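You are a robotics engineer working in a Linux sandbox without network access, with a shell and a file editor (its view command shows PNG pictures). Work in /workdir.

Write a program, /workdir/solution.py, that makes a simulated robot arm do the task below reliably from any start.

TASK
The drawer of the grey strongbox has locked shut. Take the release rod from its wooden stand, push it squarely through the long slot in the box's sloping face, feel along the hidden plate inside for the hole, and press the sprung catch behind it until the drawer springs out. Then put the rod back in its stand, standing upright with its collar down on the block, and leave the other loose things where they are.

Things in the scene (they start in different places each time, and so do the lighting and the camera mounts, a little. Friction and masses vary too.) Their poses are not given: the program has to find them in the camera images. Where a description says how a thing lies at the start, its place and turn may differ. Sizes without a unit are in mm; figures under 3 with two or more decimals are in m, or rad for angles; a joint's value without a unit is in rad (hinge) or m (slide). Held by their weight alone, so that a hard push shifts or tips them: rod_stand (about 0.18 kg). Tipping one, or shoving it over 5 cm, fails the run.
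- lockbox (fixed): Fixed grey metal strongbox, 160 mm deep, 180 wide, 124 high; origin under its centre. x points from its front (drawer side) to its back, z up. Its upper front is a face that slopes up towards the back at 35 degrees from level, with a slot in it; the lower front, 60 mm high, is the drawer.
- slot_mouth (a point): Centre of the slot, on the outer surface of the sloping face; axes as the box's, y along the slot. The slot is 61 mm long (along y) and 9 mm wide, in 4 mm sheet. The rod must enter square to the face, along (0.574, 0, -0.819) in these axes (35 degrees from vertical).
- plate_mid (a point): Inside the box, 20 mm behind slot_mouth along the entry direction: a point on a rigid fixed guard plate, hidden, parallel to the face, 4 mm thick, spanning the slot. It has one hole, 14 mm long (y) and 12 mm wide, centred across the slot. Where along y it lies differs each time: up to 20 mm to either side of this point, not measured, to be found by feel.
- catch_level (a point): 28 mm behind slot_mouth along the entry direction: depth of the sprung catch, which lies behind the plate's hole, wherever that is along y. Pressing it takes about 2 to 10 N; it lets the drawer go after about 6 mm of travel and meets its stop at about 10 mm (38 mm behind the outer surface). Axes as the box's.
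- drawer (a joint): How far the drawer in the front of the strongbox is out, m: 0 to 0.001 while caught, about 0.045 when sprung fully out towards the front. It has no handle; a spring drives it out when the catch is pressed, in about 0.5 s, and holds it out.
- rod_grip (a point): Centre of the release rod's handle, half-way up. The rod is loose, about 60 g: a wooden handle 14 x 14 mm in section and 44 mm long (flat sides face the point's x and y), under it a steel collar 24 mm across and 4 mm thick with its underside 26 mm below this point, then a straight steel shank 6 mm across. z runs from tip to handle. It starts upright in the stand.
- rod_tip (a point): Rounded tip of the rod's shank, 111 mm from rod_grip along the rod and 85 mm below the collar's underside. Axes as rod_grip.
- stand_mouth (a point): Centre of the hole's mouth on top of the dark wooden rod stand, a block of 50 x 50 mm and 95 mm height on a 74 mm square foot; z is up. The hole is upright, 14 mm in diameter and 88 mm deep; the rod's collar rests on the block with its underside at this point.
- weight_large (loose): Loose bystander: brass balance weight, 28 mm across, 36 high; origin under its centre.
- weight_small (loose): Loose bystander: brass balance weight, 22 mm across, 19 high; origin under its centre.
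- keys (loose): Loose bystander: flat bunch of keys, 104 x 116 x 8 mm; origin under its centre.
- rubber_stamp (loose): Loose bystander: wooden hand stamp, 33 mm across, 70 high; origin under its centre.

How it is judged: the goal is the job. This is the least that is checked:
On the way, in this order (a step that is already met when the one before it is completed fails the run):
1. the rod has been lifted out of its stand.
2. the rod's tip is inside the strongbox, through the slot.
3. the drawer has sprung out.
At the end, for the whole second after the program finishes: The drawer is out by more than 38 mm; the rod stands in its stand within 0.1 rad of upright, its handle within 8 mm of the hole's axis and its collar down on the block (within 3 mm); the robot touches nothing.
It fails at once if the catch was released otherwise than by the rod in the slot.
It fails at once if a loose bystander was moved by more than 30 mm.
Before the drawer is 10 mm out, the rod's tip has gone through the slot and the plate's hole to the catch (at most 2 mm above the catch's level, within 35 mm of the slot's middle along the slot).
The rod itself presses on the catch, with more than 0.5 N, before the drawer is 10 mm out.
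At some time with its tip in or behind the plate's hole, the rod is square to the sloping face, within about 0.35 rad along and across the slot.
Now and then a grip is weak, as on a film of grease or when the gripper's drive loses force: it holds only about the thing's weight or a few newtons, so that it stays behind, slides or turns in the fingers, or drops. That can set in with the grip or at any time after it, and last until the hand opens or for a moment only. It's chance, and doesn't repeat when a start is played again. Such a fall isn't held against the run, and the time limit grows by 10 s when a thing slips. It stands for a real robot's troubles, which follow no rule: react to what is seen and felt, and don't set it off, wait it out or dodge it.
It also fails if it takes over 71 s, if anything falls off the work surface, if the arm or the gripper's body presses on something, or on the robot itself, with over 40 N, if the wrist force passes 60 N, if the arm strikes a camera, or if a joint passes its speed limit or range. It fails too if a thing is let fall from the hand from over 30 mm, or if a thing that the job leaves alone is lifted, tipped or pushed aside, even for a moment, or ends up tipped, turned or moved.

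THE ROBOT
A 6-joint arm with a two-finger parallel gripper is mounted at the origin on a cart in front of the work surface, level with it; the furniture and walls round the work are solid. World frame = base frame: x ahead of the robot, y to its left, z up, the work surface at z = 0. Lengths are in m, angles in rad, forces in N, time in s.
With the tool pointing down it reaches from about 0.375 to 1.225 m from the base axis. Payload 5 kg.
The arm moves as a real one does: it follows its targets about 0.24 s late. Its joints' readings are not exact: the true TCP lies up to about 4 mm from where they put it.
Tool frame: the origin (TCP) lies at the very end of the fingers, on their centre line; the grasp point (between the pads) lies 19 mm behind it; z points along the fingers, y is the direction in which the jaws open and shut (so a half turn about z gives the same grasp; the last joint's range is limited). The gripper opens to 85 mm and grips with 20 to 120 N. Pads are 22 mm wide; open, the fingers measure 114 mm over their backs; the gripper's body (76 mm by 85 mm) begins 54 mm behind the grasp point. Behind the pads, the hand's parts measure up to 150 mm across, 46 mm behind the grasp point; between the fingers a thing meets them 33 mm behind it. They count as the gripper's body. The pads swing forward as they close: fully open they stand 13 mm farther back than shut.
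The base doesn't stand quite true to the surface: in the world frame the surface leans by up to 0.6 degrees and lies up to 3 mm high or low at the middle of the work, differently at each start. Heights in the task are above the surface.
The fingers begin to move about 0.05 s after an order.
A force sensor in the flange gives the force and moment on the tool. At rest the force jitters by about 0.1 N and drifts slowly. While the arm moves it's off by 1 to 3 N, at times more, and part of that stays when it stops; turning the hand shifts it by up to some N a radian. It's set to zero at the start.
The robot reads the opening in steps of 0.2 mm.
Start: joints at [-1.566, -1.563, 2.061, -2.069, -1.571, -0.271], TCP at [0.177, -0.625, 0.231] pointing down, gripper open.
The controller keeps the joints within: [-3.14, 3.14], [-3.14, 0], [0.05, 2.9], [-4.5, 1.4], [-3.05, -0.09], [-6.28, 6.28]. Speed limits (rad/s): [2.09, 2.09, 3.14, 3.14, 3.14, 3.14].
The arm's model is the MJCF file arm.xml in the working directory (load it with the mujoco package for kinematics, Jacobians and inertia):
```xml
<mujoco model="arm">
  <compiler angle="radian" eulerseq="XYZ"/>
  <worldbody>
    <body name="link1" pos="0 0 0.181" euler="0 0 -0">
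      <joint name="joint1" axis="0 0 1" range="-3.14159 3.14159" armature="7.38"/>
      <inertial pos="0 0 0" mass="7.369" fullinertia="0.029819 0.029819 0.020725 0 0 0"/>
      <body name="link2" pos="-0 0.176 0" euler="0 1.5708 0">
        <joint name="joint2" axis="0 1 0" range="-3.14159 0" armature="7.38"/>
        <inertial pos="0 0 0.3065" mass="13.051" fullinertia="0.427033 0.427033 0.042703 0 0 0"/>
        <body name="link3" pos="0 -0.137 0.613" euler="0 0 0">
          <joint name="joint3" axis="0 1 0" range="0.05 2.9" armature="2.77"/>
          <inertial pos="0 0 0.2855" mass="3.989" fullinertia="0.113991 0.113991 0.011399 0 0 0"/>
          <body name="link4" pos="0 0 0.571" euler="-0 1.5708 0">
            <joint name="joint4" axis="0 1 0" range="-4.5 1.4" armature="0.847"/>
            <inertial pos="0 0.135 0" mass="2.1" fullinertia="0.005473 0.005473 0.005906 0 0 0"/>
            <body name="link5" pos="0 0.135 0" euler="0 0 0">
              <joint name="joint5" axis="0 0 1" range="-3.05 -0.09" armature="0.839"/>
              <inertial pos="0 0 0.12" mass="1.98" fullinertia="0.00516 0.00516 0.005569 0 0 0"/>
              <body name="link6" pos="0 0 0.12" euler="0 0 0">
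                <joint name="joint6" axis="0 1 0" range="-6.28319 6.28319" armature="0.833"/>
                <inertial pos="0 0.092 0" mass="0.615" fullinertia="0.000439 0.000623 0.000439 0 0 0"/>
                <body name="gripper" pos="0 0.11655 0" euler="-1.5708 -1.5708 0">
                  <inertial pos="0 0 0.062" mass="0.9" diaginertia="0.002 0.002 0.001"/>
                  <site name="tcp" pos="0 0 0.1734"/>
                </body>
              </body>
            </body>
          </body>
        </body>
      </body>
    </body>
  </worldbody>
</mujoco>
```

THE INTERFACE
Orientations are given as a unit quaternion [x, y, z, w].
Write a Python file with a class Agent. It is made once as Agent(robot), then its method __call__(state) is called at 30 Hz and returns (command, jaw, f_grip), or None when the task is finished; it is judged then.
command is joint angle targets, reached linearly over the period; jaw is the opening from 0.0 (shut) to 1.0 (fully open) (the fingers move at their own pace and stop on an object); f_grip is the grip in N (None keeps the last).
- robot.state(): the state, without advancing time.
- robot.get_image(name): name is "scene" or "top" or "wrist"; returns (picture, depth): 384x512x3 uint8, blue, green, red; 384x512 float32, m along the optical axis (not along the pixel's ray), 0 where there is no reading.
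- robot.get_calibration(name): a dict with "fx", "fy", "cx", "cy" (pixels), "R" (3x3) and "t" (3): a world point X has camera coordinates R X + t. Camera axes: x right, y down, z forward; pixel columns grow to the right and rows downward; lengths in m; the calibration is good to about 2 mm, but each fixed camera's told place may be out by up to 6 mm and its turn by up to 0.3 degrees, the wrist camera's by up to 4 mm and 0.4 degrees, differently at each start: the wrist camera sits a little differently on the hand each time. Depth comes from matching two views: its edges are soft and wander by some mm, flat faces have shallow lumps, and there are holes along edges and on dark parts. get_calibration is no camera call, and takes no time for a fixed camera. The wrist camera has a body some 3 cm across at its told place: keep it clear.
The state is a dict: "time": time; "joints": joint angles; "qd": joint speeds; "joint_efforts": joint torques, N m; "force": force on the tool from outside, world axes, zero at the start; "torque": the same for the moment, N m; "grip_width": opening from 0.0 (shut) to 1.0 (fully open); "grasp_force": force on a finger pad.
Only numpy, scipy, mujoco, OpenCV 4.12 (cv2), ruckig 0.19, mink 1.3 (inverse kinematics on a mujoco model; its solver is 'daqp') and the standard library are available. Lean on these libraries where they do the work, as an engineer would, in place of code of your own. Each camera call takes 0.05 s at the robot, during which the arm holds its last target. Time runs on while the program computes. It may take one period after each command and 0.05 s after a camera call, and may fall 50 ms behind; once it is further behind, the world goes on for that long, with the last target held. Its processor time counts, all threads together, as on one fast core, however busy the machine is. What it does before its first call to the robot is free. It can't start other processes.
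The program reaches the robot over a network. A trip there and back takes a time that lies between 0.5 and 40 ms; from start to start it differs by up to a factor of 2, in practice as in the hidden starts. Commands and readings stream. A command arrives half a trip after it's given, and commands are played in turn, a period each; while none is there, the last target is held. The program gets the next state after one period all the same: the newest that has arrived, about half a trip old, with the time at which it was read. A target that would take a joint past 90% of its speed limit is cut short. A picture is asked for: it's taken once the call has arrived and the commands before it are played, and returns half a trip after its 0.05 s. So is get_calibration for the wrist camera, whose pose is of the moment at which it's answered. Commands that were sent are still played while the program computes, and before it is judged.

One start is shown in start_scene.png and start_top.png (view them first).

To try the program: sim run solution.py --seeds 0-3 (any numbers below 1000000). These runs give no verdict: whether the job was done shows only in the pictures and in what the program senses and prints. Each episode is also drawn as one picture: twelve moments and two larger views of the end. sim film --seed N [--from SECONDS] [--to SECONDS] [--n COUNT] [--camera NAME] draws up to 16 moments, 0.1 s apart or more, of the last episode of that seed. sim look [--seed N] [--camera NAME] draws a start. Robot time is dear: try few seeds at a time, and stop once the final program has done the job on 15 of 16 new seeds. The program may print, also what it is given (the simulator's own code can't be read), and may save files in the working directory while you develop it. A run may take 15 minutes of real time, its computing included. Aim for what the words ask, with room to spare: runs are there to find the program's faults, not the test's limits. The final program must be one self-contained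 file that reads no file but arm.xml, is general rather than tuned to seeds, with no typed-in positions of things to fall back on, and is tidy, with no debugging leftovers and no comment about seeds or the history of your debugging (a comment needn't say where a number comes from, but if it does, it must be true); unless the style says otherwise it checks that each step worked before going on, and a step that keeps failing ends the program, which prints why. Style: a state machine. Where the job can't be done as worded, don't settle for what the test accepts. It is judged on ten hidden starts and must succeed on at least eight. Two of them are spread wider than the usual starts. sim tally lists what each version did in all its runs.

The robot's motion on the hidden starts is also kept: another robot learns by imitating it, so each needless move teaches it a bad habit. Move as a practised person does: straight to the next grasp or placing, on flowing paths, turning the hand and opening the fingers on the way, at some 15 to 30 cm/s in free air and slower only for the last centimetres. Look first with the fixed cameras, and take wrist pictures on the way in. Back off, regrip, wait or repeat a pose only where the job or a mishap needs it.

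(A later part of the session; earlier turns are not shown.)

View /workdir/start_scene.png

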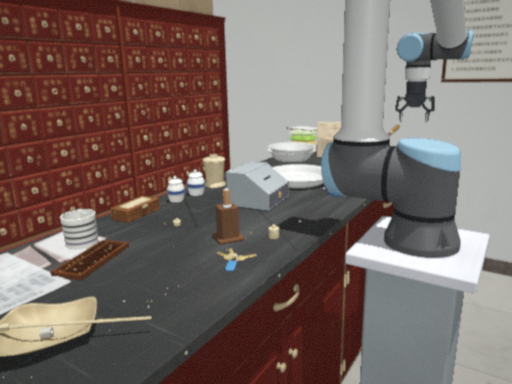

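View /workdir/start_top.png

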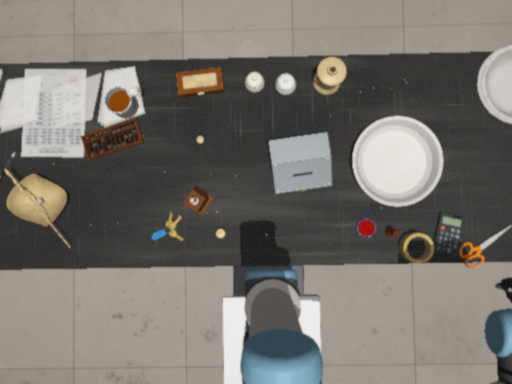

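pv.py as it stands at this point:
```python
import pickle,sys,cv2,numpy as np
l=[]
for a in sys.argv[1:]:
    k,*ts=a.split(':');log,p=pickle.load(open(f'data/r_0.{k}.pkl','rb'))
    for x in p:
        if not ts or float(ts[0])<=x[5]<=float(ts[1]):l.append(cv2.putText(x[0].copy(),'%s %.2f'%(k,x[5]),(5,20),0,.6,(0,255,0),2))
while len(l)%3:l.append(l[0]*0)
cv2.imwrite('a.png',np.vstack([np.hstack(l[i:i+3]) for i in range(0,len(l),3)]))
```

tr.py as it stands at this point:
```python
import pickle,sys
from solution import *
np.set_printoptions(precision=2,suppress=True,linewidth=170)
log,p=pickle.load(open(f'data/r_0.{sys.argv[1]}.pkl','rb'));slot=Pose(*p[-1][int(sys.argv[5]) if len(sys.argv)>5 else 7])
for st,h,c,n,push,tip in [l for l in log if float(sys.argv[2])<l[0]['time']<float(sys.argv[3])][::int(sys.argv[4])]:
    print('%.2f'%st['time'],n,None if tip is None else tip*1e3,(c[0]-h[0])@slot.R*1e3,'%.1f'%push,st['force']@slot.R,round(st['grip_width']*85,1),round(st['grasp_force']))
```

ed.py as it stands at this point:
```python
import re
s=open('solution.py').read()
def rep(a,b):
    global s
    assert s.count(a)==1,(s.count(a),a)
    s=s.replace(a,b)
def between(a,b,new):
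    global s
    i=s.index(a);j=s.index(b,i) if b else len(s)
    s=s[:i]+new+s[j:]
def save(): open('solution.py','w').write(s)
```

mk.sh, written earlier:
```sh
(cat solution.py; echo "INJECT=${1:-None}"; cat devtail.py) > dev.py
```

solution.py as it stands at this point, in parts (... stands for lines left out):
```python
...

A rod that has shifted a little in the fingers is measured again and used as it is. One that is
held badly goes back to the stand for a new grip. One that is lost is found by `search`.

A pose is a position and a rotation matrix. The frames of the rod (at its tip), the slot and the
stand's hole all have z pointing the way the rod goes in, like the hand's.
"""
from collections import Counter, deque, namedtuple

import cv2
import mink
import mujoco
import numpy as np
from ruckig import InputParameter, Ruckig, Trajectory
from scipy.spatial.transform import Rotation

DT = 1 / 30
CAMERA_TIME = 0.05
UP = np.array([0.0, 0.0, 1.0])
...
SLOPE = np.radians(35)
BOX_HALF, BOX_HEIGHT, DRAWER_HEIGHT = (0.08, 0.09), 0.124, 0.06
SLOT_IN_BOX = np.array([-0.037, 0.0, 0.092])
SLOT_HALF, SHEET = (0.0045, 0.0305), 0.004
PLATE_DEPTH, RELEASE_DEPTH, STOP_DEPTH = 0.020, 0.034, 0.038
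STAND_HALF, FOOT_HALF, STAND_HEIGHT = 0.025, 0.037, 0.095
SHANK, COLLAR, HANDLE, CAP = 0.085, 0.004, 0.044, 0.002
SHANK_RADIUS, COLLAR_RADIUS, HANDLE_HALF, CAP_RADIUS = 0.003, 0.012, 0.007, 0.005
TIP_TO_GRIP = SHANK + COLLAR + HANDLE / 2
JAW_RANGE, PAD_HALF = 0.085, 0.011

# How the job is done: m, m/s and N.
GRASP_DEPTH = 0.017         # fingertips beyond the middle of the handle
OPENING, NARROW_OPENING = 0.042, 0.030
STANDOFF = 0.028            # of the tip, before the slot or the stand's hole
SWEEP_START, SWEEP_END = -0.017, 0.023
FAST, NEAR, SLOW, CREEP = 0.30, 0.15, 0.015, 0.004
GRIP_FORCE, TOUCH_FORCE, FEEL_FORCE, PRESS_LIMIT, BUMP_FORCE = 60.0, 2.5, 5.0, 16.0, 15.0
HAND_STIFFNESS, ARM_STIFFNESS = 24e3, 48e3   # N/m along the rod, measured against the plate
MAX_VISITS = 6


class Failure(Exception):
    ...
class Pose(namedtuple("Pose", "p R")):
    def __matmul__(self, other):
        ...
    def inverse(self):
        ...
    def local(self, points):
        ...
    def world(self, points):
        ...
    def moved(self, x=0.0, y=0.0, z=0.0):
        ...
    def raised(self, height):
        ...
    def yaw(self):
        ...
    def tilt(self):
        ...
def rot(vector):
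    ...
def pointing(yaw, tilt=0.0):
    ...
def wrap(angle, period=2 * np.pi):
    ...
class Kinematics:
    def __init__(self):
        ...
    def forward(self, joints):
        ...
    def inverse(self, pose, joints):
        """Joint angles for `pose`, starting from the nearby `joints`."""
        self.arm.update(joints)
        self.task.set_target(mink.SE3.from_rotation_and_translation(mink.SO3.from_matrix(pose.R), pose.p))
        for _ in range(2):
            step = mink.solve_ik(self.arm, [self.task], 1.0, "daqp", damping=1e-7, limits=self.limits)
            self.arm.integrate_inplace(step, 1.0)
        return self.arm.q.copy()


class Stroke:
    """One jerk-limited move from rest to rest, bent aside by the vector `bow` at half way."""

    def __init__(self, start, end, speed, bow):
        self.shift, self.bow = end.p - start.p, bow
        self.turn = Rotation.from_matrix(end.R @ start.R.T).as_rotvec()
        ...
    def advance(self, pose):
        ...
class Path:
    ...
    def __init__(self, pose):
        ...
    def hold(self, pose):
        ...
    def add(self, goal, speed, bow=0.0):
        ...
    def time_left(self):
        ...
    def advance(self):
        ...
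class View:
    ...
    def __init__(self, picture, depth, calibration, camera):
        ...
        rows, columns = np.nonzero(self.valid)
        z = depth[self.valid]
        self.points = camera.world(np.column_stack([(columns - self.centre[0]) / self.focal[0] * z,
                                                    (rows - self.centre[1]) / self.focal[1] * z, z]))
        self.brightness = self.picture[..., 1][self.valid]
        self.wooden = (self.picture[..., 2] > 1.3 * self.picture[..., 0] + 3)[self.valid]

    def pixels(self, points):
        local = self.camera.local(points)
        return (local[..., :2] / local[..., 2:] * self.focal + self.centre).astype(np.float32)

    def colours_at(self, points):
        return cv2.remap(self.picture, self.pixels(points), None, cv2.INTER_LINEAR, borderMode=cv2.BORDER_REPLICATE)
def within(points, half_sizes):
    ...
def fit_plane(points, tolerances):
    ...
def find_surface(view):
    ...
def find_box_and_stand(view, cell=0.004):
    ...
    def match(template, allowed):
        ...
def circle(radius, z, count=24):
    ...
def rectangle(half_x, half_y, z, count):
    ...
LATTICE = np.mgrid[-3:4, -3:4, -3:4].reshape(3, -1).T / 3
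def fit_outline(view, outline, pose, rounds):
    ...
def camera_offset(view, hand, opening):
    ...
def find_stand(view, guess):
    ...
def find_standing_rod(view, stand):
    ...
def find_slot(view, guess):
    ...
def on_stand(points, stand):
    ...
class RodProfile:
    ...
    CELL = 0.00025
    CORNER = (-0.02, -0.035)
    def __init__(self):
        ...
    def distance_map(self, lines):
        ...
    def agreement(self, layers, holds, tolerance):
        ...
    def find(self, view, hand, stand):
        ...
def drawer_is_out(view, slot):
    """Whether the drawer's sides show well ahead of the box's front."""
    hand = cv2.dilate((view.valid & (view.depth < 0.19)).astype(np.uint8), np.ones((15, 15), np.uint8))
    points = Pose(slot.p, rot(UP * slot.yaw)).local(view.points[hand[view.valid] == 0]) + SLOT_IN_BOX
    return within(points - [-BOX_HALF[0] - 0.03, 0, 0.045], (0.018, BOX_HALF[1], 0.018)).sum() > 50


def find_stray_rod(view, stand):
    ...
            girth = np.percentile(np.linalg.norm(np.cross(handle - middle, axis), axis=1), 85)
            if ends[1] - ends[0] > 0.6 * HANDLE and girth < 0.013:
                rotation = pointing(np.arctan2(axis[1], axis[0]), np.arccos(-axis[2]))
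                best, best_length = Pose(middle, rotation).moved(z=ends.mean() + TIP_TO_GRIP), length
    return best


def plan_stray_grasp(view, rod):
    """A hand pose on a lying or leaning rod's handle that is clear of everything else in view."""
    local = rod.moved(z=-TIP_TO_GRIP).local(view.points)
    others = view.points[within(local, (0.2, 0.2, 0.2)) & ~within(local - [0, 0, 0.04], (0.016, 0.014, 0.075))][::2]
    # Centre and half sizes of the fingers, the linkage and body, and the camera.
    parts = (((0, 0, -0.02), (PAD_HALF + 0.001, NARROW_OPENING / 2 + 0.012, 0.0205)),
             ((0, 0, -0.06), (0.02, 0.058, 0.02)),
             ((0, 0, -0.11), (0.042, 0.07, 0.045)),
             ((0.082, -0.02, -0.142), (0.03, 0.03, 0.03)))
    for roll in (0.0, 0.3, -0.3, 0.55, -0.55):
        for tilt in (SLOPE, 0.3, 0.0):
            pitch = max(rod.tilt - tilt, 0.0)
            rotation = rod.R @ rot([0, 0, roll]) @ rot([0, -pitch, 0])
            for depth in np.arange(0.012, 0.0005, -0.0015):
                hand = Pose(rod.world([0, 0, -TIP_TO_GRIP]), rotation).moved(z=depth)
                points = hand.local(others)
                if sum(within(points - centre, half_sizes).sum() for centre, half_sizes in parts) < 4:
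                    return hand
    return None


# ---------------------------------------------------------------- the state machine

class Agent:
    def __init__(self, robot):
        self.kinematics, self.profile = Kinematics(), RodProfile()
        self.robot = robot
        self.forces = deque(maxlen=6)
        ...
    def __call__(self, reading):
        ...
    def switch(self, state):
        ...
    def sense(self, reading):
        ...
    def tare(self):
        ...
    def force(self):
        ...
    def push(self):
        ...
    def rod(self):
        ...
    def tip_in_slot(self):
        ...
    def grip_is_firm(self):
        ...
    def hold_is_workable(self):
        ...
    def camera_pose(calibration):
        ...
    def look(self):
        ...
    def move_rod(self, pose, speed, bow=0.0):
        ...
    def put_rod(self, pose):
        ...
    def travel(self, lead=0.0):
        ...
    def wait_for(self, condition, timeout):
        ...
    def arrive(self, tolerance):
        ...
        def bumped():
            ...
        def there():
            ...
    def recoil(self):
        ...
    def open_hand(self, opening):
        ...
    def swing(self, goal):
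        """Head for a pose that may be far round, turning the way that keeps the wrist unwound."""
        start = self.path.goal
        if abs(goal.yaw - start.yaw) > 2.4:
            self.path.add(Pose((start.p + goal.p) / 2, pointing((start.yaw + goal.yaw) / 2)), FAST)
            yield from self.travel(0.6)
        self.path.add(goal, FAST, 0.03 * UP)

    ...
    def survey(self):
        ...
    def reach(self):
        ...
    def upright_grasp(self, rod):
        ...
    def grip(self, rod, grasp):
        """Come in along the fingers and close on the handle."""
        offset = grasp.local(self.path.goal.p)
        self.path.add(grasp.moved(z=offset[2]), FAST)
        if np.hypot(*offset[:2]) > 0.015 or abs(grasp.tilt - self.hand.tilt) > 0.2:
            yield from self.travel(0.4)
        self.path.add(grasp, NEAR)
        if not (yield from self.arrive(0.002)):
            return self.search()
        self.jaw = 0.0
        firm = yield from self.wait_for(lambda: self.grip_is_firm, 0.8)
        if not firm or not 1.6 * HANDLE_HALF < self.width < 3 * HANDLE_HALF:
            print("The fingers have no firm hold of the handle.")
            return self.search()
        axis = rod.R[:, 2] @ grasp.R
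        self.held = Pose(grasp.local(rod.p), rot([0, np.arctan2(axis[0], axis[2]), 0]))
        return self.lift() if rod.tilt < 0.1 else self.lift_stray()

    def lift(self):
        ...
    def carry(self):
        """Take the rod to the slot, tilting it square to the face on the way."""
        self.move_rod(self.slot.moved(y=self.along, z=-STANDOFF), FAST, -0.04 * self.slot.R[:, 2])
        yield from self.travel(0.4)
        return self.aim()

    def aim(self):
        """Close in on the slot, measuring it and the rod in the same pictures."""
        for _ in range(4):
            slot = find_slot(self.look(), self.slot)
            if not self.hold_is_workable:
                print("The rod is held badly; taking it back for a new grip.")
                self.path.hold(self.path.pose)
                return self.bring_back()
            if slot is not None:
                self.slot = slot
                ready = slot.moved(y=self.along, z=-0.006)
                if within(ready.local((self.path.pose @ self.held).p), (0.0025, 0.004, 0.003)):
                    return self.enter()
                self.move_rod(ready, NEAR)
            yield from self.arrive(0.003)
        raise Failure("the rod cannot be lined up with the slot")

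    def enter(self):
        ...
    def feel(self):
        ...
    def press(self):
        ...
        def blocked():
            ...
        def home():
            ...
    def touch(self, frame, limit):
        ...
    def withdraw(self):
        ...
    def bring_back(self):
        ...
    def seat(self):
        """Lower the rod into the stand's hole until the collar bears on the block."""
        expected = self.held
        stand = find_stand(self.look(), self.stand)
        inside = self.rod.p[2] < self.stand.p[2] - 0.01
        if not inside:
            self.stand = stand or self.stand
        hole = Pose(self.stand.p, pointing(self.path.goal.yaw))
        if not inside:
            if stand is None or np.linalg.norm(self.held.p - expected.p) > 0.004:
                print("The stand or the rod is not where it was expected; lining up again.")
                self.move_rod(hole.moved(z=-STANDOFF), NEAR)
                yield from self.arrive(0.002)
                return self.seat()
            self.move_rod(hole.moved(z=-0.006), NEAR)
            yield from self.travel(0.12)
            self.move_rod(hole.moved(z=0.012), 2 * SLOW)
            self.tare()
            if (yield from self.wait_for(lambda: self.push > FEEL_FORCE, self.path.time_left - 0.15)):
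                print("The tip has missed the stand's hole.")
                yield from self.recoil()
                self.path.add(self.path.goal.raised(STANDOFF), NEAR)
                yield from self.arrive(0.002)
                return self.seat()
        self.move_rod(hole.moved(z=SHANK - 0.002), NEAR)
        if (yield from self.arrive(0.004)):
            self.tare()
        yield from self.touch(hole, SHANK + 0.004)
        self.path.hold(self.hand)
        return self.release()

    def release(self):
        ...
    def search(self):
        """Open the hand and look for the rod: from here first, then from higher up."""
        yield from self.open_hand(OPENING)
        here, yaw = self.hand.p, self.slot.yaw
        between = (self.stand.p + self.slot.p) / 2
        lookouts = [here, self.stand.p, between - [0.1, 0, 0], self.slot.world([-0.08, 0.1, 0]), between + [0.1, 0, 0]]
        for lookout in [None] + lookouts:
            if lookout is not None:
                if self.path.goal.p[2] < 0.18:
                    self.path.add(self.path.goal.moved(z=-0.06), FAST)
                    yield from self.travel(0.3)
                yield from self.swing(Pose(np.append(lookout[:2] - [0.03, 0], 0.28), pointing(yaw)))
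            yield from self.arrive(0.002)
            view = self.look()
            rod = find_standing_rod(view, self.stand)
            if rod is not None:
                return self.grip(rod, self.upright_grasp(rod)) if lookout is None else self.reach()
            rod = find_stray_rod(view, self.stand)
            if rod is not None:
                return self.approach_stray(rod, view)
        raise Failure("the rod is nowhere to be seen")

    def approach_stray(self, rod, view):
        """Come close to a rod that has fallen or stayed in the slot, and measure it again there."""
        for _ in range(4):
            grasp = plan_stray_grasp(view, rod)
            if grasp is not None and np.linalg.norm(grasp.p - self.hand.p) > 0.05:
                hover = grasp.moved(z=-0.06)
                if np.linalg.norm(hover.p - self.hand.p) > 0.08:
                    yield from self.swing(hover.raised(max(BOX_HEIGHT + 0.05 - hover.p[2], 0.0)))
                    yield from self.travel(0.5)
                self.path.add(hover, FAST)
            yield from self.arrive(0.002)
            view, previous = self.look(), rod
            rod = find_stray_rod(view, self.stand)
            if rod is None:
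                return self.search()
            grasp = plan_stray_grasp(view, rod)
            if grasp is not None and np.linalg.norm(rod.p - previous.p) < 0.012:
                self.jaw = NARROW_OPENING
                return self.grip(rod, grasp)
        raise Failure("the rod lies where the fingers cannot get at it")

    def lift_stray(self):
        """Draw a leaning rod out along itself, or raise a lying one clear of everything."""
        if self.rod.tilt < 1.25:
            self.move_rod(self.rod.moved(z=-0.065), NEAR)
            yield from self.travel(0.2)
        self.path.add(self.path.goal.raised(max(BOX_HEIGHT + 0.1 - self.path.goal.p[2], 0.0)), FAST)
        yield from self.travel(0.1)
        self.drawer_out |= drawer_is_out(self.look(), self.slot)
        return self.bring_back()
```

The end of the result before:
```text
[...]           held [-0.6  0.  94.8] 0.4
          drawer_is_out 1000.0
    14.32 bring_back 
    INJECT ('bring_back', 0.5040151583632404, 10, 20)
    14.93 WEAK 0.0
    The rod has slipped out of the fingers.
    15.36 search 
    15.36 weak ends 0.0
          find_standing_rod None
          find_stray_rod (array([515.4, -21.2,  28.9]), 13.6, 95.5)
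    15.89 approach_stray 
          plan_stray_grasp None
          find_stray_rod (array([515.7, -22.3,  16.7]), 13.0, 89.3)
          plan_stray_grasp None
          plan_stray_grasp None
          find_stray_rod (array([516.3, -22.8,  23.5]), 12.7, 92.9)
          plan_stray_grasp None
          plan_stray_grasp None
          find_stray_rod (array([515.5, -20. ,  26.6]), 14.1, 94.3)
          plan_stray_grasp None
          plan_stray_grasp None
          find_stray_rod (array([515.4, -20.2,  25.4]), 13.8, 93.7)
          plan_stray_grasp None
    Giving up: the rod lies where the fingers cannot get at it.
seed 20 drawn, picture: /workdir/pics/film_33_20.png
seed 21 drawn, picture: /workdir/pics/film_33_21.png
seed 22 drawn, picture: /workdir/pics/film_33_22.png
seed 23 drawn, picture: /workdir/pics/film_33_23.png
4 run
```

```bash
cd /workdir; python pv.py 02334:19:24.3 02334:29:30.1 03250:17:17.7 00156:15:16; python - <<'E'
import pickle,cv2,numpy as np
l=[]
for k,ix in (('02334',(5,6,7,8,-1)),('03250',(5,-1)),('00156',(5,-1))):
    log,p=pickle.load(open(f'data/r_0.{k}.pkl','rb'));l+=[p[i][0] for i in ix]
cv2.imwrite('a.png',np.vstack([np.hstack(l[i:i+3]) for i in range(0,9,3)]))
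E
python tr.py 02334 18.3 19.1 2; python tr.py 02334 28.3 29.6 2 6
```

View /workdir/a.png

```text
18.31 bring_back [  25.02 -109.18  -37.3 ] [ 23.18 -86.97  -0.19] 0.1 [-4.46  4.87 -0.81] 13.1 58
18.38 bring_back [  28.46 -127.87  -38.09] [ 22.25 -87.64   1.12] -0.5 [-4.85  4.    0.16] 13.1 58
18.44 bring_back [  31.79 -146.73  -38.64] [ 21.25 -88.13   2.42] 0.1 [-4.25  4.4  -1.02] 13.1 58
18.51 bring_back [  34.99 -165.73  -38.95] [ 20.2  -88.47   3.7 ] 1.0 [-5.07  5.1  -1.52] 13.1 58
18.57 bring_back [  38.1  -184.82  -39.04] [ 19.07 -88.71   4.98] 1.6 [-4.32  3.3  -2.31] 18.8 0
18.64 bring_back [  41.02 -204.    -38.88] [ 17.94 -88.86   6.24] 0.8 [-5.09  3.89 -1.63] 19.9 0
18.71 bring_back [  43.68 -223.25  -38.46] [ 16.88 -88.94   7.45] 0.8 [-4.06  4.16 -1.53] 20.1 0
18.77 bring_back [  46.17 -242.56  -37.83] [ 15.81 -88.96   8.68] 1.0 [-4.48  4.44 -1.07] 20.1 0
18.84 bring_back [  48.41 -261.89  -36.95] [ 14.8  -88.95   9.89] 1.7 [-3.47  4.43 -2.08] 20.1 0
18.91 bring_back [  50.47 -281.28  -35.85] [ 13.8 -88.9  11.1] 1.4 [-4.04  3.36 -1.43] 14.0 0
18.98 search None [ 11.44 -79.16  10.62] 0.0 [-3.86  3.5  -1.33] 4.3 0
19.04 search None [  7.82 -59.72   8.25] 0.0 [-3.    3.96 -3.12] 0.0 0
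28.32 grip None [-12.59   6.83   9.22] 0.0 [-2.78  1.55  0.07] 30.0 0
28.39 grip None [-12.71   6.81   8.99] 0.0 [-3.18  1.08 -1.55] 30.0 1
28.46 grip None [-12.81   6.79   8.87] 0.0 [-3.68  1.09 -2.16] 30.0 1
28.52 grip None [-12.86   6.78   8.8 ] 0.0 [-3.76  0.78 -2.6 ] 30.0 1
28.59 grip None [-12.89   6.77   8.76] 0.0 [-3.92  0.93 -2.85] 30.0 2
28.66 grip None [-12.92   6.77   8.76] 0.0 [-4.18  0.77 -3.36] 30.0 2
28.73 grip None [-12.93   6.76   8.74] 0.0 [-4.85  0.81 -4.15] 30.0 2
28.79 grip None [-12.94   6.76   8.73] 0.0 [-4.59  0.7  -3.83] 30.0 2
28.86 grip None [-12.93   6.76   8.72] 0.0 [-4.74  0.4  -3.86] 30.0 2
28.93 grip None [-12.94   6.76   8.72] 0.0 [-4.41  0.59 -3.83] 30.0 2
28.99 grip None [-12.94   6.75   8.72] 0.0 [-4.22  2.31 -6.82] 28.7 4
29.06 grip None [-13.08   6.57   8.87] 0.0 [ -7.32   4.39 -18.72] 19.2 10
29.12 grip None [-13.21   6.43   9.02] 0.0 [ -7.57   5.91 -22.65] 9.5 11
29.19 search None [-13.32   6.74   9.05] 0.0 [ -5.57  -3.29 -19.88] 0.9 26
29.26 search None [-13.28   6.78   9.01] 0.0 [ -4.97  -2.42 -18.33] 0.5 23
29.32 search None [-13.43   6.83   9.12] 0.0 [ -0.66  -6.42 -30.85] 6.3 15
29.39 search None [-13.74   6.73   9.39] 0.0 [  0.21  -1.33 -33.82] 16.0 15
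29.46 search None [-13.58   6.52   9.31] 0.0 [ -2.15   4.08 -15.05] 26.0 6
29.52 search None [-0.38  0.04  2.98] 0.0 [-3.87  0.91  1.09] 35.9 0
29.59 search None [-0.27  0.09  2.86] 0.0 [-3.8   0.94  1.21] 41.8 0
```

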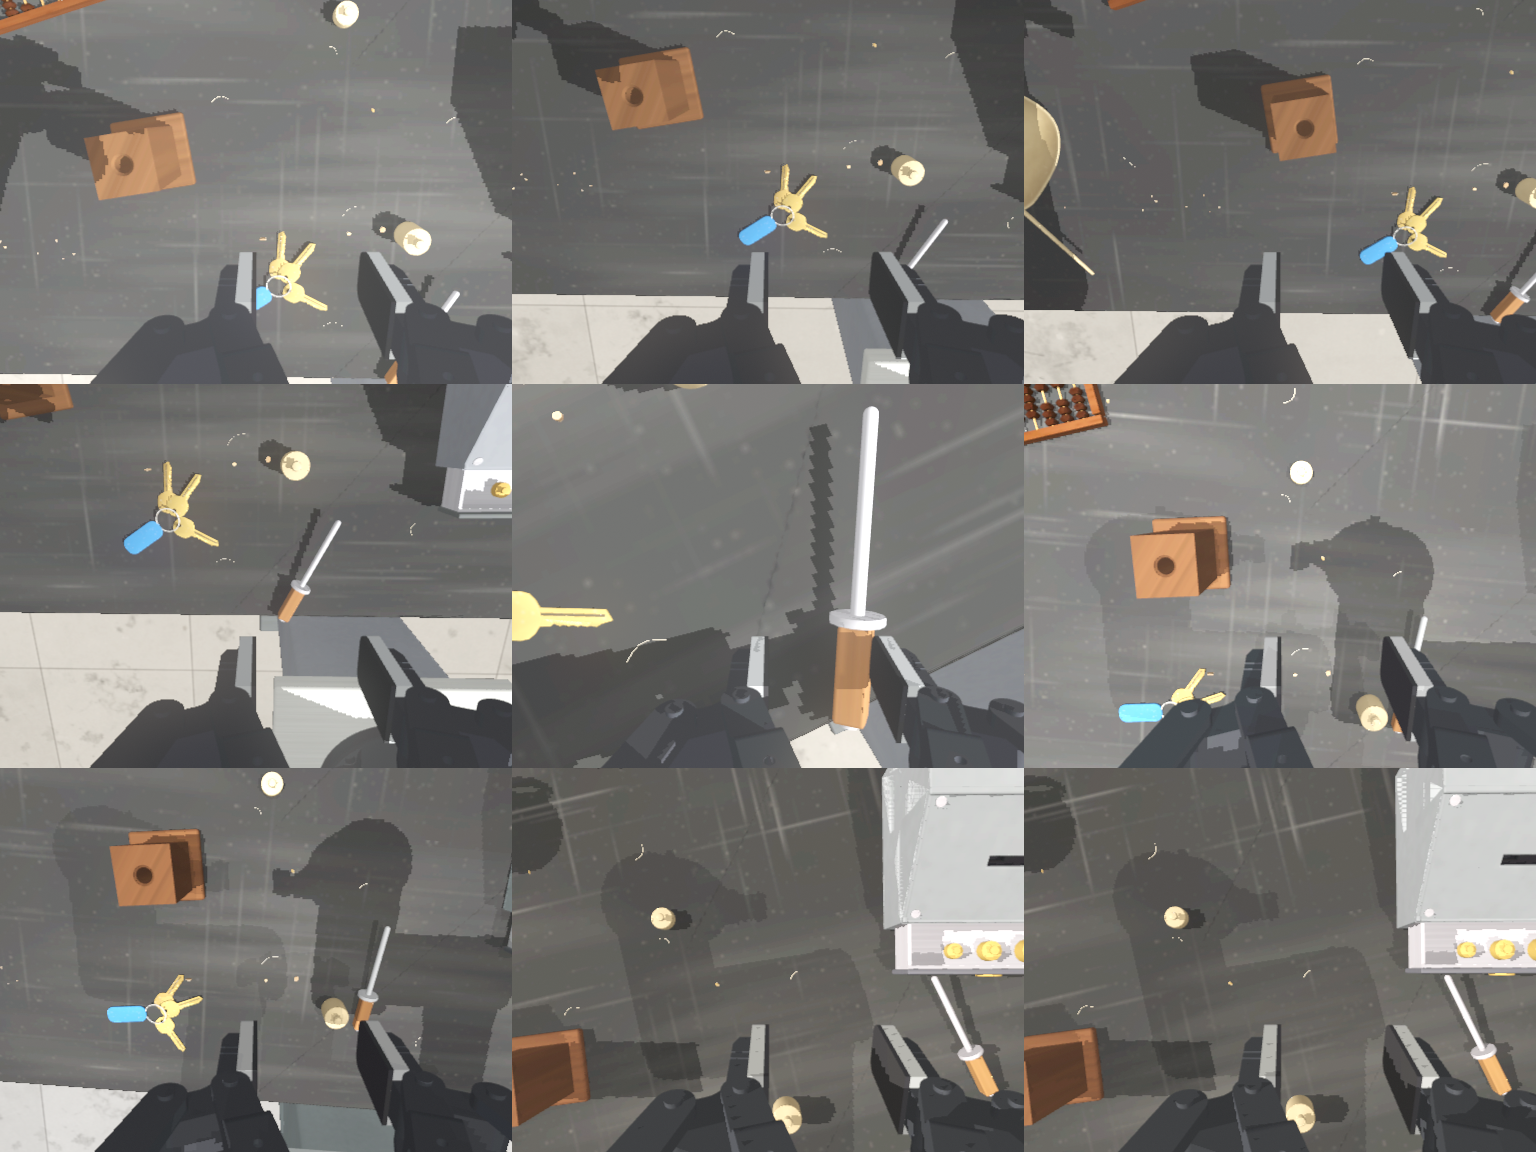

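```bash
cd /workdir; cat > e5.py <<'E'
from ed import *
rep("OPENING, NARROW_OPENING = 0.042, 0.030","OPENING, NARROW_OPENING = 0.042, 0.028")
rep('''        return self.arm.q.copy()
''','''        return self.arm.q.copy()

    def reaches(self, pose):
        bearing = np.arctan2(pose.p[1], pose.p[0])
        joints = np.array([bearing - 0.4, -1.6, 2.3, -2.3, -np.pi / 2, bearing - 0.4 - pose.yaw])
        for _ in range(5):
            joints = self.inverse(pose, joints)
        return np.linalg.norm(self.forward(joints).p - pose.p) < 0.0002
''')
rep('''    def pixels(self, points):''','''    def surroundings(self):
        """The points without the hand's own, and without the strays along depth edges."""
        hand = cv2.dilate((self.valid & (self.depth < 0.165)).astype(np.uint8), np.ones((15, 15), np.uint8))
        jumps = cv2.morphologyEx(cv2.medianBlur(self.depth, 3), cv2.MORPH_GRADIENT, np.ones((3, 3), np.uint8))
        return self.points[((hand == 0) & (jumps < 0.02))[self.valid]]

    def pixels(self, points):''')
between("    hand = cv2.dilate((view.valid & (view.depth < 0.19))","    return within(points - [-BOX",'''    points = Pose(slot.p, rot(UP * slot.yaw)).local(view.surroundings()) + SLOT_IN_BOX
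''')
between("def plan_stray_grasp","# ---------------------------------------------------------------- the state",'''def plan_stray_grasp(view, rod, reaches):
    """A hand pose on a lying or leaning rod's handle, within reach and clear of everything in view."""
    handle = rod.moved(z=-TIP_TO_GRIP)
    surface = find_surface(view)
    if surface is None:
        return None
    others = view.surroundings()[::3]
    local = handle.local(others)
    others = others[within(local, (0.2, 0.2, 0.2)) & ~within(local - [0, 0, 0.043], (0.017, 0.015, 0.074))
                    & (surface.local(others)[:, 2] > 0.005)]
    # Centres and half sizes of the pads, the fingers, the linkage, the body and the camera.
    half_span = NARROW_OPENING / 2 + 0.008
    parts = (((0, 0, -0.004), (PAD_HALF, half_span, 0.004)), ((0, 0, -0.024), (PAD_HALF + 0.002, half_span + 0.007, 0.016)),
             ((0, 0, -0.06), (0.02, 0.055, 0.02)), ((0, 0, -0.115), (0.042, 0.068, 0.045)),
             ((0.082, -0.02, -0.142), (0.03, 0.03, 0.03)))
    corners = [[x, y, 0] for x in (-PAD_HALF, PAD_HALF) for y in (-half_span, half_span)]
    for roll, tilt, aside in product((0.0, 0.2, -0.2), (SLOPE, 0.45, 0.3), (0.0, 0.004, -0.004)):
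        rotation = rod.R @ rot([0, 0, roll]) @ rot([0, -max(rod.tilt - tilt, 0.0), 0])
        for depth in np.arange(0.012, 0.0015, -0.001):
            hand = Pose(handle.p, rotation).moved(y=aside, z=depth)
            if surface.local(hand.world(corners))[:, 2].min() < 0.001:
                continue
            points = hand.local(others)
            if sum(within(points - centre, half_sizes).sum() for centre, half_sizes in parts) < 3:
                if reaches(hand) and reaches(hand.moved(z=-0.04)):
                    return hand
                break
    return None


''')
rep("from collections import Counter, deque, namedtuple\n","from collections import Counter, deque, namedtuple\nfrom itertools import product\n")
rep('''        if abs(goal.yaw - start.yaw) > 2.4:
            self.path.add(Pose((start.p + goal.p) / 2, pointing((start.yaw + goal.yaw) / 2)), FAST)
''','''        winding = self.joints[0] - self.joints[5]
        yaw = winding + wrap(start.yaw - winding)
        if abs(goal.yaw - yaw) > 2.0:
            self.path.add(Pose((start.p + goal.p) / 2 + 0.05 * UP, pointing((yaw + goal.yaw) / 2)), FAST)
''')
rep("FAST, -0.04 * self.slot.R[:, 2])","FAST, 0.03 * UP)")
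between("        lookouts = [","            yield from self.arrive(0.002)\n            view = self.look()",'''        lookouts = [here, between, self.slot.world([-0.06, 0.06, 0]), self.stand.p, between + [0.15, 0, 0]]
        for lookout in [None] + lookouts:
            if lookout is not None:
                if self.path.goal.p[2] < 0.18:
                    self.path.add(self.path.goal.moved(z=-0.03).raised(0.05), FAST)
                    yield from self.travel(0.3)
                spot = lookout[:2] - [0.08, 0]
                spot *= max(MIN_RADIUS / np.linalg.norm(spot), 1.0)
                yield from self.swing(Pose(np.append(spot, LOOKOUT_HEIGHT), pointing(yaw)))
''')
rep("SWEEP_START,","LOOKOUT_HEIGHT, MIN_RADIUS = 0.29, 0.375\nSWEEP_START,")
between("        for _ in range(4):\n            grasp = plan_stray","    def lift_stray",'''        grasp = plan_stray_grasp(view, rod, self.kinematics.reaches)
        for _ in range(3):
            handle = rod.world([0, 0, -TIP_TO_GRIP])
            hover = grasp.moved(z=-0.04).raised(0.03) if grasp else Pose(handle + 0.12 * UP, pointing(rod.yaw))
            if np.linalg.norm(handle - self.hand.p) > 0.08 and self.kinematics.reaches(hover):
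                yield from self.swing(hover.raised(max(BOX_HEIGHT + 0.05 - hover.p[2], 0.0)))
                yield from self.travel(0.5)
                self.path.add(hover, FAST)
            yield from self.arrive(0.002)
            view, previous = self.look(), rod
            rod = find_stray_rod(view, self.stand)
            if rod is None:
                return self.search()
            grasp = plan_stray_grasp(view, rod, self.kinematics.reaches)
            if grasp is not None and np.linalg.norm(rod.p - previous.p) < 0.015:
                self.jaw = NARROW_OPENING
                return self.grip(rod, grasp)
        raise Failure("the rod lies where the fingers cannot get at it")

''')
save()
E
python e5.py; cat > t4.py <<'E'
import pickle,time,glob,sys
from solution import *
np.set_printoptions(precision=1,suppress=True,linewidth=170)
K=Kinematics()
for k in sys.argv[1:]:
    log,p=pickle.load(open(f'data/r_0.{k}.pkl','rb'))
    for x in p[3:]:
        v=View(*x[:3],Pose(*x[3]));t=time.time();r=find_stray_rod(v,Pose(*x[6]));t1=time.time();g=r and plan_stray_grasp(v,r,K.reaches)
        print(k,x[5],drawer_is_out(v,Pose(*x[7])),r and find_surface(v).local(r.moved(z=-.111).p)*1e3,g and (g.p*1e3,round(g.tilt,2)),round(t1-t,2),round(time.time()-t1,2))
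E
python t4.py 02334 03250 00156 04141;  sim run dev.py --seeds 0-0 --help >/dev/null; sh mk.sh "lambda r:(['carry','bring_back'][r.integers(2)],r.uniform(.5,1.4),5,20)"; sim run dev.py --seeds 22-25 | grep -v -e camera_off -e find_slot
```

```text
02334 16.3333 True [ 431.9 -111.4  156.7] (array([ 438.2, -109.9,  150.7]), np.float64(0.6)) 0.02 0.02
02334 17.225 True [ 402.3 -112.9  199.1] (array([ 408.5, -111.1,  193.3]), np.float64(0.6)) 0.02 0.02
02334 19.5417 False None None 0.01 0.0
02334 20.7583 False None None 0.01 0.01
02334 22.3083 False None None 0.01 0.01
02334 24.2583 True [275.6 143.    9. ] None 0.01 0.03
02334 24.2583 True [275.9 142.5   8.9] None 0.01 0.03
02334 24.2583 True [275.9 142.9   9.1] None 0.01 0.03
02334 30.025 False [274.9 141.9  10.4] (array([275.1, 141.3,   9.4]), np.float64(0.36)) 0.04 0.03
02334 31.55 False [275.1 142.   10.4] (array([275.3, 141.4,   9.4]), np.float64(0.36)) 0.04 0.03
02334 33.4833 False [275.1 142.   10.4] (array([275.4, 141.4,   9.4]), np.float64(0.36)) 0.04 0.03
02334 35.4083 False [275.  141.9  10.4] (array([275.2, 141.3,   9.3]), np.float64(0.36)) 0.03 0.03
02334 37.45 False [275.1 142.   10.4] (array([275.3, 141.4,   9.4]), np.float64(0.36)) 0.03 0.03
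03250 13.4917 True [ 549.3 -121.   157.3] (array([ 555.6, -119.4,  144.7]), np.float64(0.57)) 0.02 0.02
03250 14.375 True [ 520.5 -124.2  198.3] (array([ 527. , -121.8,  186.7]), np.float64(0.59)) 0.02 0.02
03250 16.425 False None None 0.01 0.01
03250 17.6083 False [408.   89.7  11.2] None 0.02 0.03
03250 17.6083 False [404.5  89.9  10.6] None 0.02 0.03
03250 17.6083 False [406.3  90.2  10.5] None 0.02 0.03
03250 17.6083 False [405.3  89.6  10.6] None 0.02 0.02
03250 17.6083 False [404.4  89.6  10.4] None 0.02 0.02
00156 13.4333 True [557.9 -63.7 156.6] (array([563.9, -63.7, 154.1]), np.float64(0.59)) 0.02 0.02
00156 14.3167 True [529.8 -56.9 197.9] (array([535.7, -56.8, 196. ]), np.float64(0.59)) 0.02 0.02
00156 15.8917 True [408.  -47.2   9.6] (array([409.4, -46.7,  13.5]), np.float64(0.3)) 0.02 0.03
00156 15.8917 True [407.6 -47.4   9.3] (array([409. , -47. ,  13.2]), np.float64(0.3)) 0.02 0.03
00156 15.8917 True [408.2 -47.3   9.1] (array([409.3, -47. ,  13.9]), np.float64(0.3)) 0.02 0.02
00156 15.8917 True [408.1 -47.1   9.6] (array([409.5, -46.6,  13.5]), np.float64(0.3)) 0.02 0.03
00156 15.8917 True [407.9 -46.8   9.5] (array([409.3, -46.4,  13.4]), np.float64(0.3)) 0.02 0.03
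04141 12.8083 False [392.  125.8 246.3] (array([397.9, 127.6, 236.3]), np.float64(0.43)) 0.02 0.02
04141 13.6833 False [420.2  38.1 192.1] (array([428.2,  40.5, 183.8]), np.float64(0.59)) 0.02 0.02
04141 16.6667 False [438.6  34.8 170. ] (array([446.3,  37.2, 161.1]), np.float64(0.58)) 0.02 0.02
04141 17.6417 False [419.5  28.7 198.2] (array([427.6,  31.2, 189.6]), np.float64(0.58)) 0.02 0.02
04141 19.5583 False [425.2 383.2 252.2] (array([426.7, 383.7, 240.7]), np.float64(0.04)) 0.02 0.02
04141 23.525 False [426.4 413.7 123.5] (array([430.2, 407.7, 113.9]), np.float64(0.61)) 0.02 0.02
seed 22: ran (26.31 s, 0.29 s of it while the program computed)
  peaks (forces smoothed over 0.04 s; joint_speed as a share of its limit): {'wrist_N': 12.0, 'joint_speed': 0.49}
  printed:
    key 0.03250
    0.02 reach 
          find_stand (array([553.7, 327.3,  90.6]), 7.2, 0.0)
          find_standing_rod (array([553.4, 327.2,   5.6]), -9.6, 0.0)
    4.21 grip 
    5.83 lift 
    6.56 carry 
    8.32 aim 
          held [-0.4  0.  94. ] -0.0
          held [-0.4  0.  94. ] -0.0
    9.21 enter 
    12.28 press [ -0.1 -17.   22.6]
          held [ 0.1  0.  94. ] 0.1
    13.52 withdraw [  0.5 -16.9  36.6]
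          held [-0.4  0.  94. ] -0.0
          drawer_is_out 1000.0
    14.40 bring_back 
    INJECT ('bring_back', 0.9643337385412418, 5, 20)
    15.47 WEAK 0.0
    The rod has slipped out of the fingers.
    15.73 search 
    15.73 weak ends 0.0
          find_standing_rod None
          find_stray_rod (array([520.6,  74.3,  14.8]), 8.5, 94.4)
    16.27 approach_stray 
          plan_stray_grasp (array([412.6,  58.2,   1.6]), 8.5, 17.2)
          find_stray_rod (array([520. ,  76. ,  19.5]), 9.1, 96.6)
          plan_stray_grasp (array([412.3,  58.7,   3. ]), 9.1, 17.2)
    18.43 grip 
    19.87 lift_stray 
          held [109.3   0.   18.3] 79.0
          drawer_is_out 1000.0
    21.13 bring_back 
    23.12 seat 
          held [110.1   0.   18.6] 78.9
          find_stand None
    The stand or the rod is not where it was expected; lining up again.
    23.80 seat 
          held [109.8   0.   18.5] 78.9
          find_stand None
    The stand or the rod is not where it was expected; lining up again.
    24.05 seat 
          held [110.    0.   18.4] 79.0
          find_stand None
    The stand or the rod is not where it was expected; lining up again.
    24.30 seat 
          held [110.    0.   18.6] 78.9
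          find_stand None
    The stand or the rod is not where it was expected; lining up again.
    24.55 seat 
          held [109.8   0.   18.5] 78.9
          find_stand None
    The stand or the rod is not where it was expected; lining up again.
    24.77 seat 
          held [110.    0.   18.6] 78.9
          find_stand None
    The stand or the rod is not where it was expected; lining up again.
    24.98 seat 
    Giving up: no progress after 6 tries of the step 'seat'.
seed 23: ran (32.39 s, 0.23 s of it while the program computed)
  peaks (forces smoothed over 0.04 s; joint_speed as a share of its limit): {'wrist_N': 10.79, 'joint_speed': 0.53}
  printed:
    key 0.00156
    0.02 reach 
          find_stand (array([514.7, 378.2, 100.1]), 83.7, 0.0)
          find_standing_rod (array([514.7, 378.1,  15.1]), 66.9, 0.0)
    4.34 grip 
    5.88 lift 
    The grip has gone weak over the stand.
    6.18 seat 
          held [-0.2  0.  94.7] 0.5
          find_stand None
    6.18 WEAK 19.6
    7.70 release 
    7.70 search 
    7.70 weak ends 17.7
          find_standing_rod (array([515.5, 377.6,  15.1]), 66.9, 0.0)
    7.93 grip 
    8.55 lift 
    The grip has gone weak over the stand.
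    8.82 seat 
          held [-0.7  0.  94.7] 0.3
          find_stand None
    8.82 WEAK 10.4
    10.70 release 
    10.70 search 
    10.70 weak ends 2.7
          find_standing_rod (array([515.5, 377.6,  15.1]), 66.9, 0.0)
    10.93 grip 
    11.62 lift 
    12.35 carry 
    14.05 aim 
          held [-0.7  0.  94.3] 0.3
          held [-0.4  0.  94.3] 0.4
    14.79 enter 
    17.89 press [ -0.1 -17.   22.6]
          held [-0.2  0.  94.3] 0.5
    19.12 withdraw [  0.2 -17.   36.6]
          held [-0.7  0.  94.3] 0.3
          drawer_is_out 1000.0
    20.00 bring_back 
    INJECT ('bring_back', 0.5040151583632404, 5, 20)
    20.62 WEAK 0.0
    The rod has slipped out of the fingers.
    20.88 search 
    20.88 weak ends 0.0
          find_standing_rod None
          find_stray_rod None
          find_standing_rod None
          find_stray_rod (array([515. , -27.5,  27.3]), -12.7, 95.3)
    22.77 approach_stray 
          plan_stray_grasp (array([408.3,  -3.5,  13.2]), -12.7, 17.2)
          find_stray_rod (array([514.4, -26.7,  28.5]), -12.4, 96.4)
          plan_stray_grasp (array([407.8,  -3.3,  12.3]), -12.4, 17.2)
    24.75 grip 
    26.22 lift_stray 
          held [110.    0.   18.6] 79.0
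          drawer_is_out 1000.0
    27.45 bring_back 
    29.62 seat 
          held [110.3   0.   18.6] 79.0
          find_stand None
    The stand or the rod is not where it was expected; lining up again.
    30.36 seat 
          held [110.5   0.   18.7] 79.0
          find_stand None
    The stand or the rod is not where it was expected; lining up again.
    30.57 seat 
          held [110.5   0.   18.4] 79.2
          find_stand None
    The stand or the rod is not where it was expected; lining up again.
    30.82 seat 
          held [110.5   0.   18.7] 79.0
          find_stand None
    The stand or the rod is not where it was expected; lining up again.
    31.07 seat 
    Giving up: no progress after 6 tries of the step 'seat'.
seed 24: ran (23.77 s, 0.3 s of it while the program computed)
  peaks (forces smoothed over 0.04 s; joint_speed as a share of its limit): {'wrist_N': 7.57, 'joint_speed': 0.35}
  printed:
    key 0.05373
    0.02 reach 
          find_stand (array([571.2, 340.8,  97.2]), 14.6, 0.0)
          find_standing_rod (array([570.5, 340.9,  12.2]), 31.4, 0.0)
    4.31 grip 
    5.86 lift 
    6.59 carry 
    8.29 aim 
          held [ 0.8  0.  94.3] 0.7
          held [ 0.7  0.  94.3] 0.5
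    9.26 enter 
    11.90 feel [  0.  -17.   20.6]
    13.27 press [-0.1 -4.  22.6]
          held [ 0.2  0.  92.5] 0.5
    The tip has stopped short of releasing the catch.
    14.50 press [-0.5 -3.8 34.7]
          held [ 0.3  0.  92.5] 0.5
    14.94 withdraw [-0.1 -3.8 36.6]
          held [ 0.   0.  92.5] 0.4
          drawer_is_out 1000.0
    15.82 bring_back 
    INJECT ('bring_back', 0.9381544941298224, 5, 20)
    16.86 WEAK 0.0
    The rod has slipped out of the fingers.
    17.12 search 
    17.12 weak ends 0.0
          find_standing_rod None
          find_stray_rod (array([571.8, 107.2,  16.7]), 6.1, 93.9)
    17.66 approach_stray 
          plan_stray_grasp None
          find_stray_rod (array([570.1, 106.2,  22.8]), 6.2, 97.0)
          plan_stray_grasp None
          find_stray_rod (array([570. , 107. ,  16.9]), 6.6, 94.0)
          plan_stray_grasp None
          find_stray_rod (array([570.2, 107.6,  14.5]), 6.8, 92.6)
          plan_stray_grasp None
    Giving up: the rod lies where the fingers cannot get at it.
seed 25: ran (17.49 s, 0.07 s of it while the program computed)
  peaks (forces smoothed over 0.04 s; joint_speed as a share of its limit): {'wrist_N': 4.21, 'joint_speed': 0.64}
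  printed:
    key 0.00928
    0.02 reach 
          find_stand (array([440.5, 213.9,  96.3]), 18.4, 0.0)
          find_standing_rod (array([440.5, 213.8,  11.3]), 1.6, 0.0)
    3.70 grip 
    5.28 lift 
    6.02 carry 
    INJECT ('carry', 0.7676786047188648, 5, 20)
    6.92 WEAK 0.0
    The rod has slipped out of the fingers.
    7.18 search 
    7.18 weak ends 0.0
          find_standing_rod None
          find_stray_rod None
          find_standing_rod None
          find_stray_rod None
          find_standing_rod None
          find_stray_rod None
          find_standing_rod None
          find_stray_rod None
          find_standing_rod None
          find_stray_rod None
          find_standing_rod None
          find_stray_rod None
    Giving up: the rod is nowhere to be seen.
seed 22 drawn, picture: /workdir/pics/film_37_22.png
seed 23 drawn, picture: /workdir/pics/film_37_23.png
seed 24 drawn, picture: /workdir/pics/film_37_24.png
seed 25 drawn, picture: /workdir/pics/film_37_25.png
4 run
```

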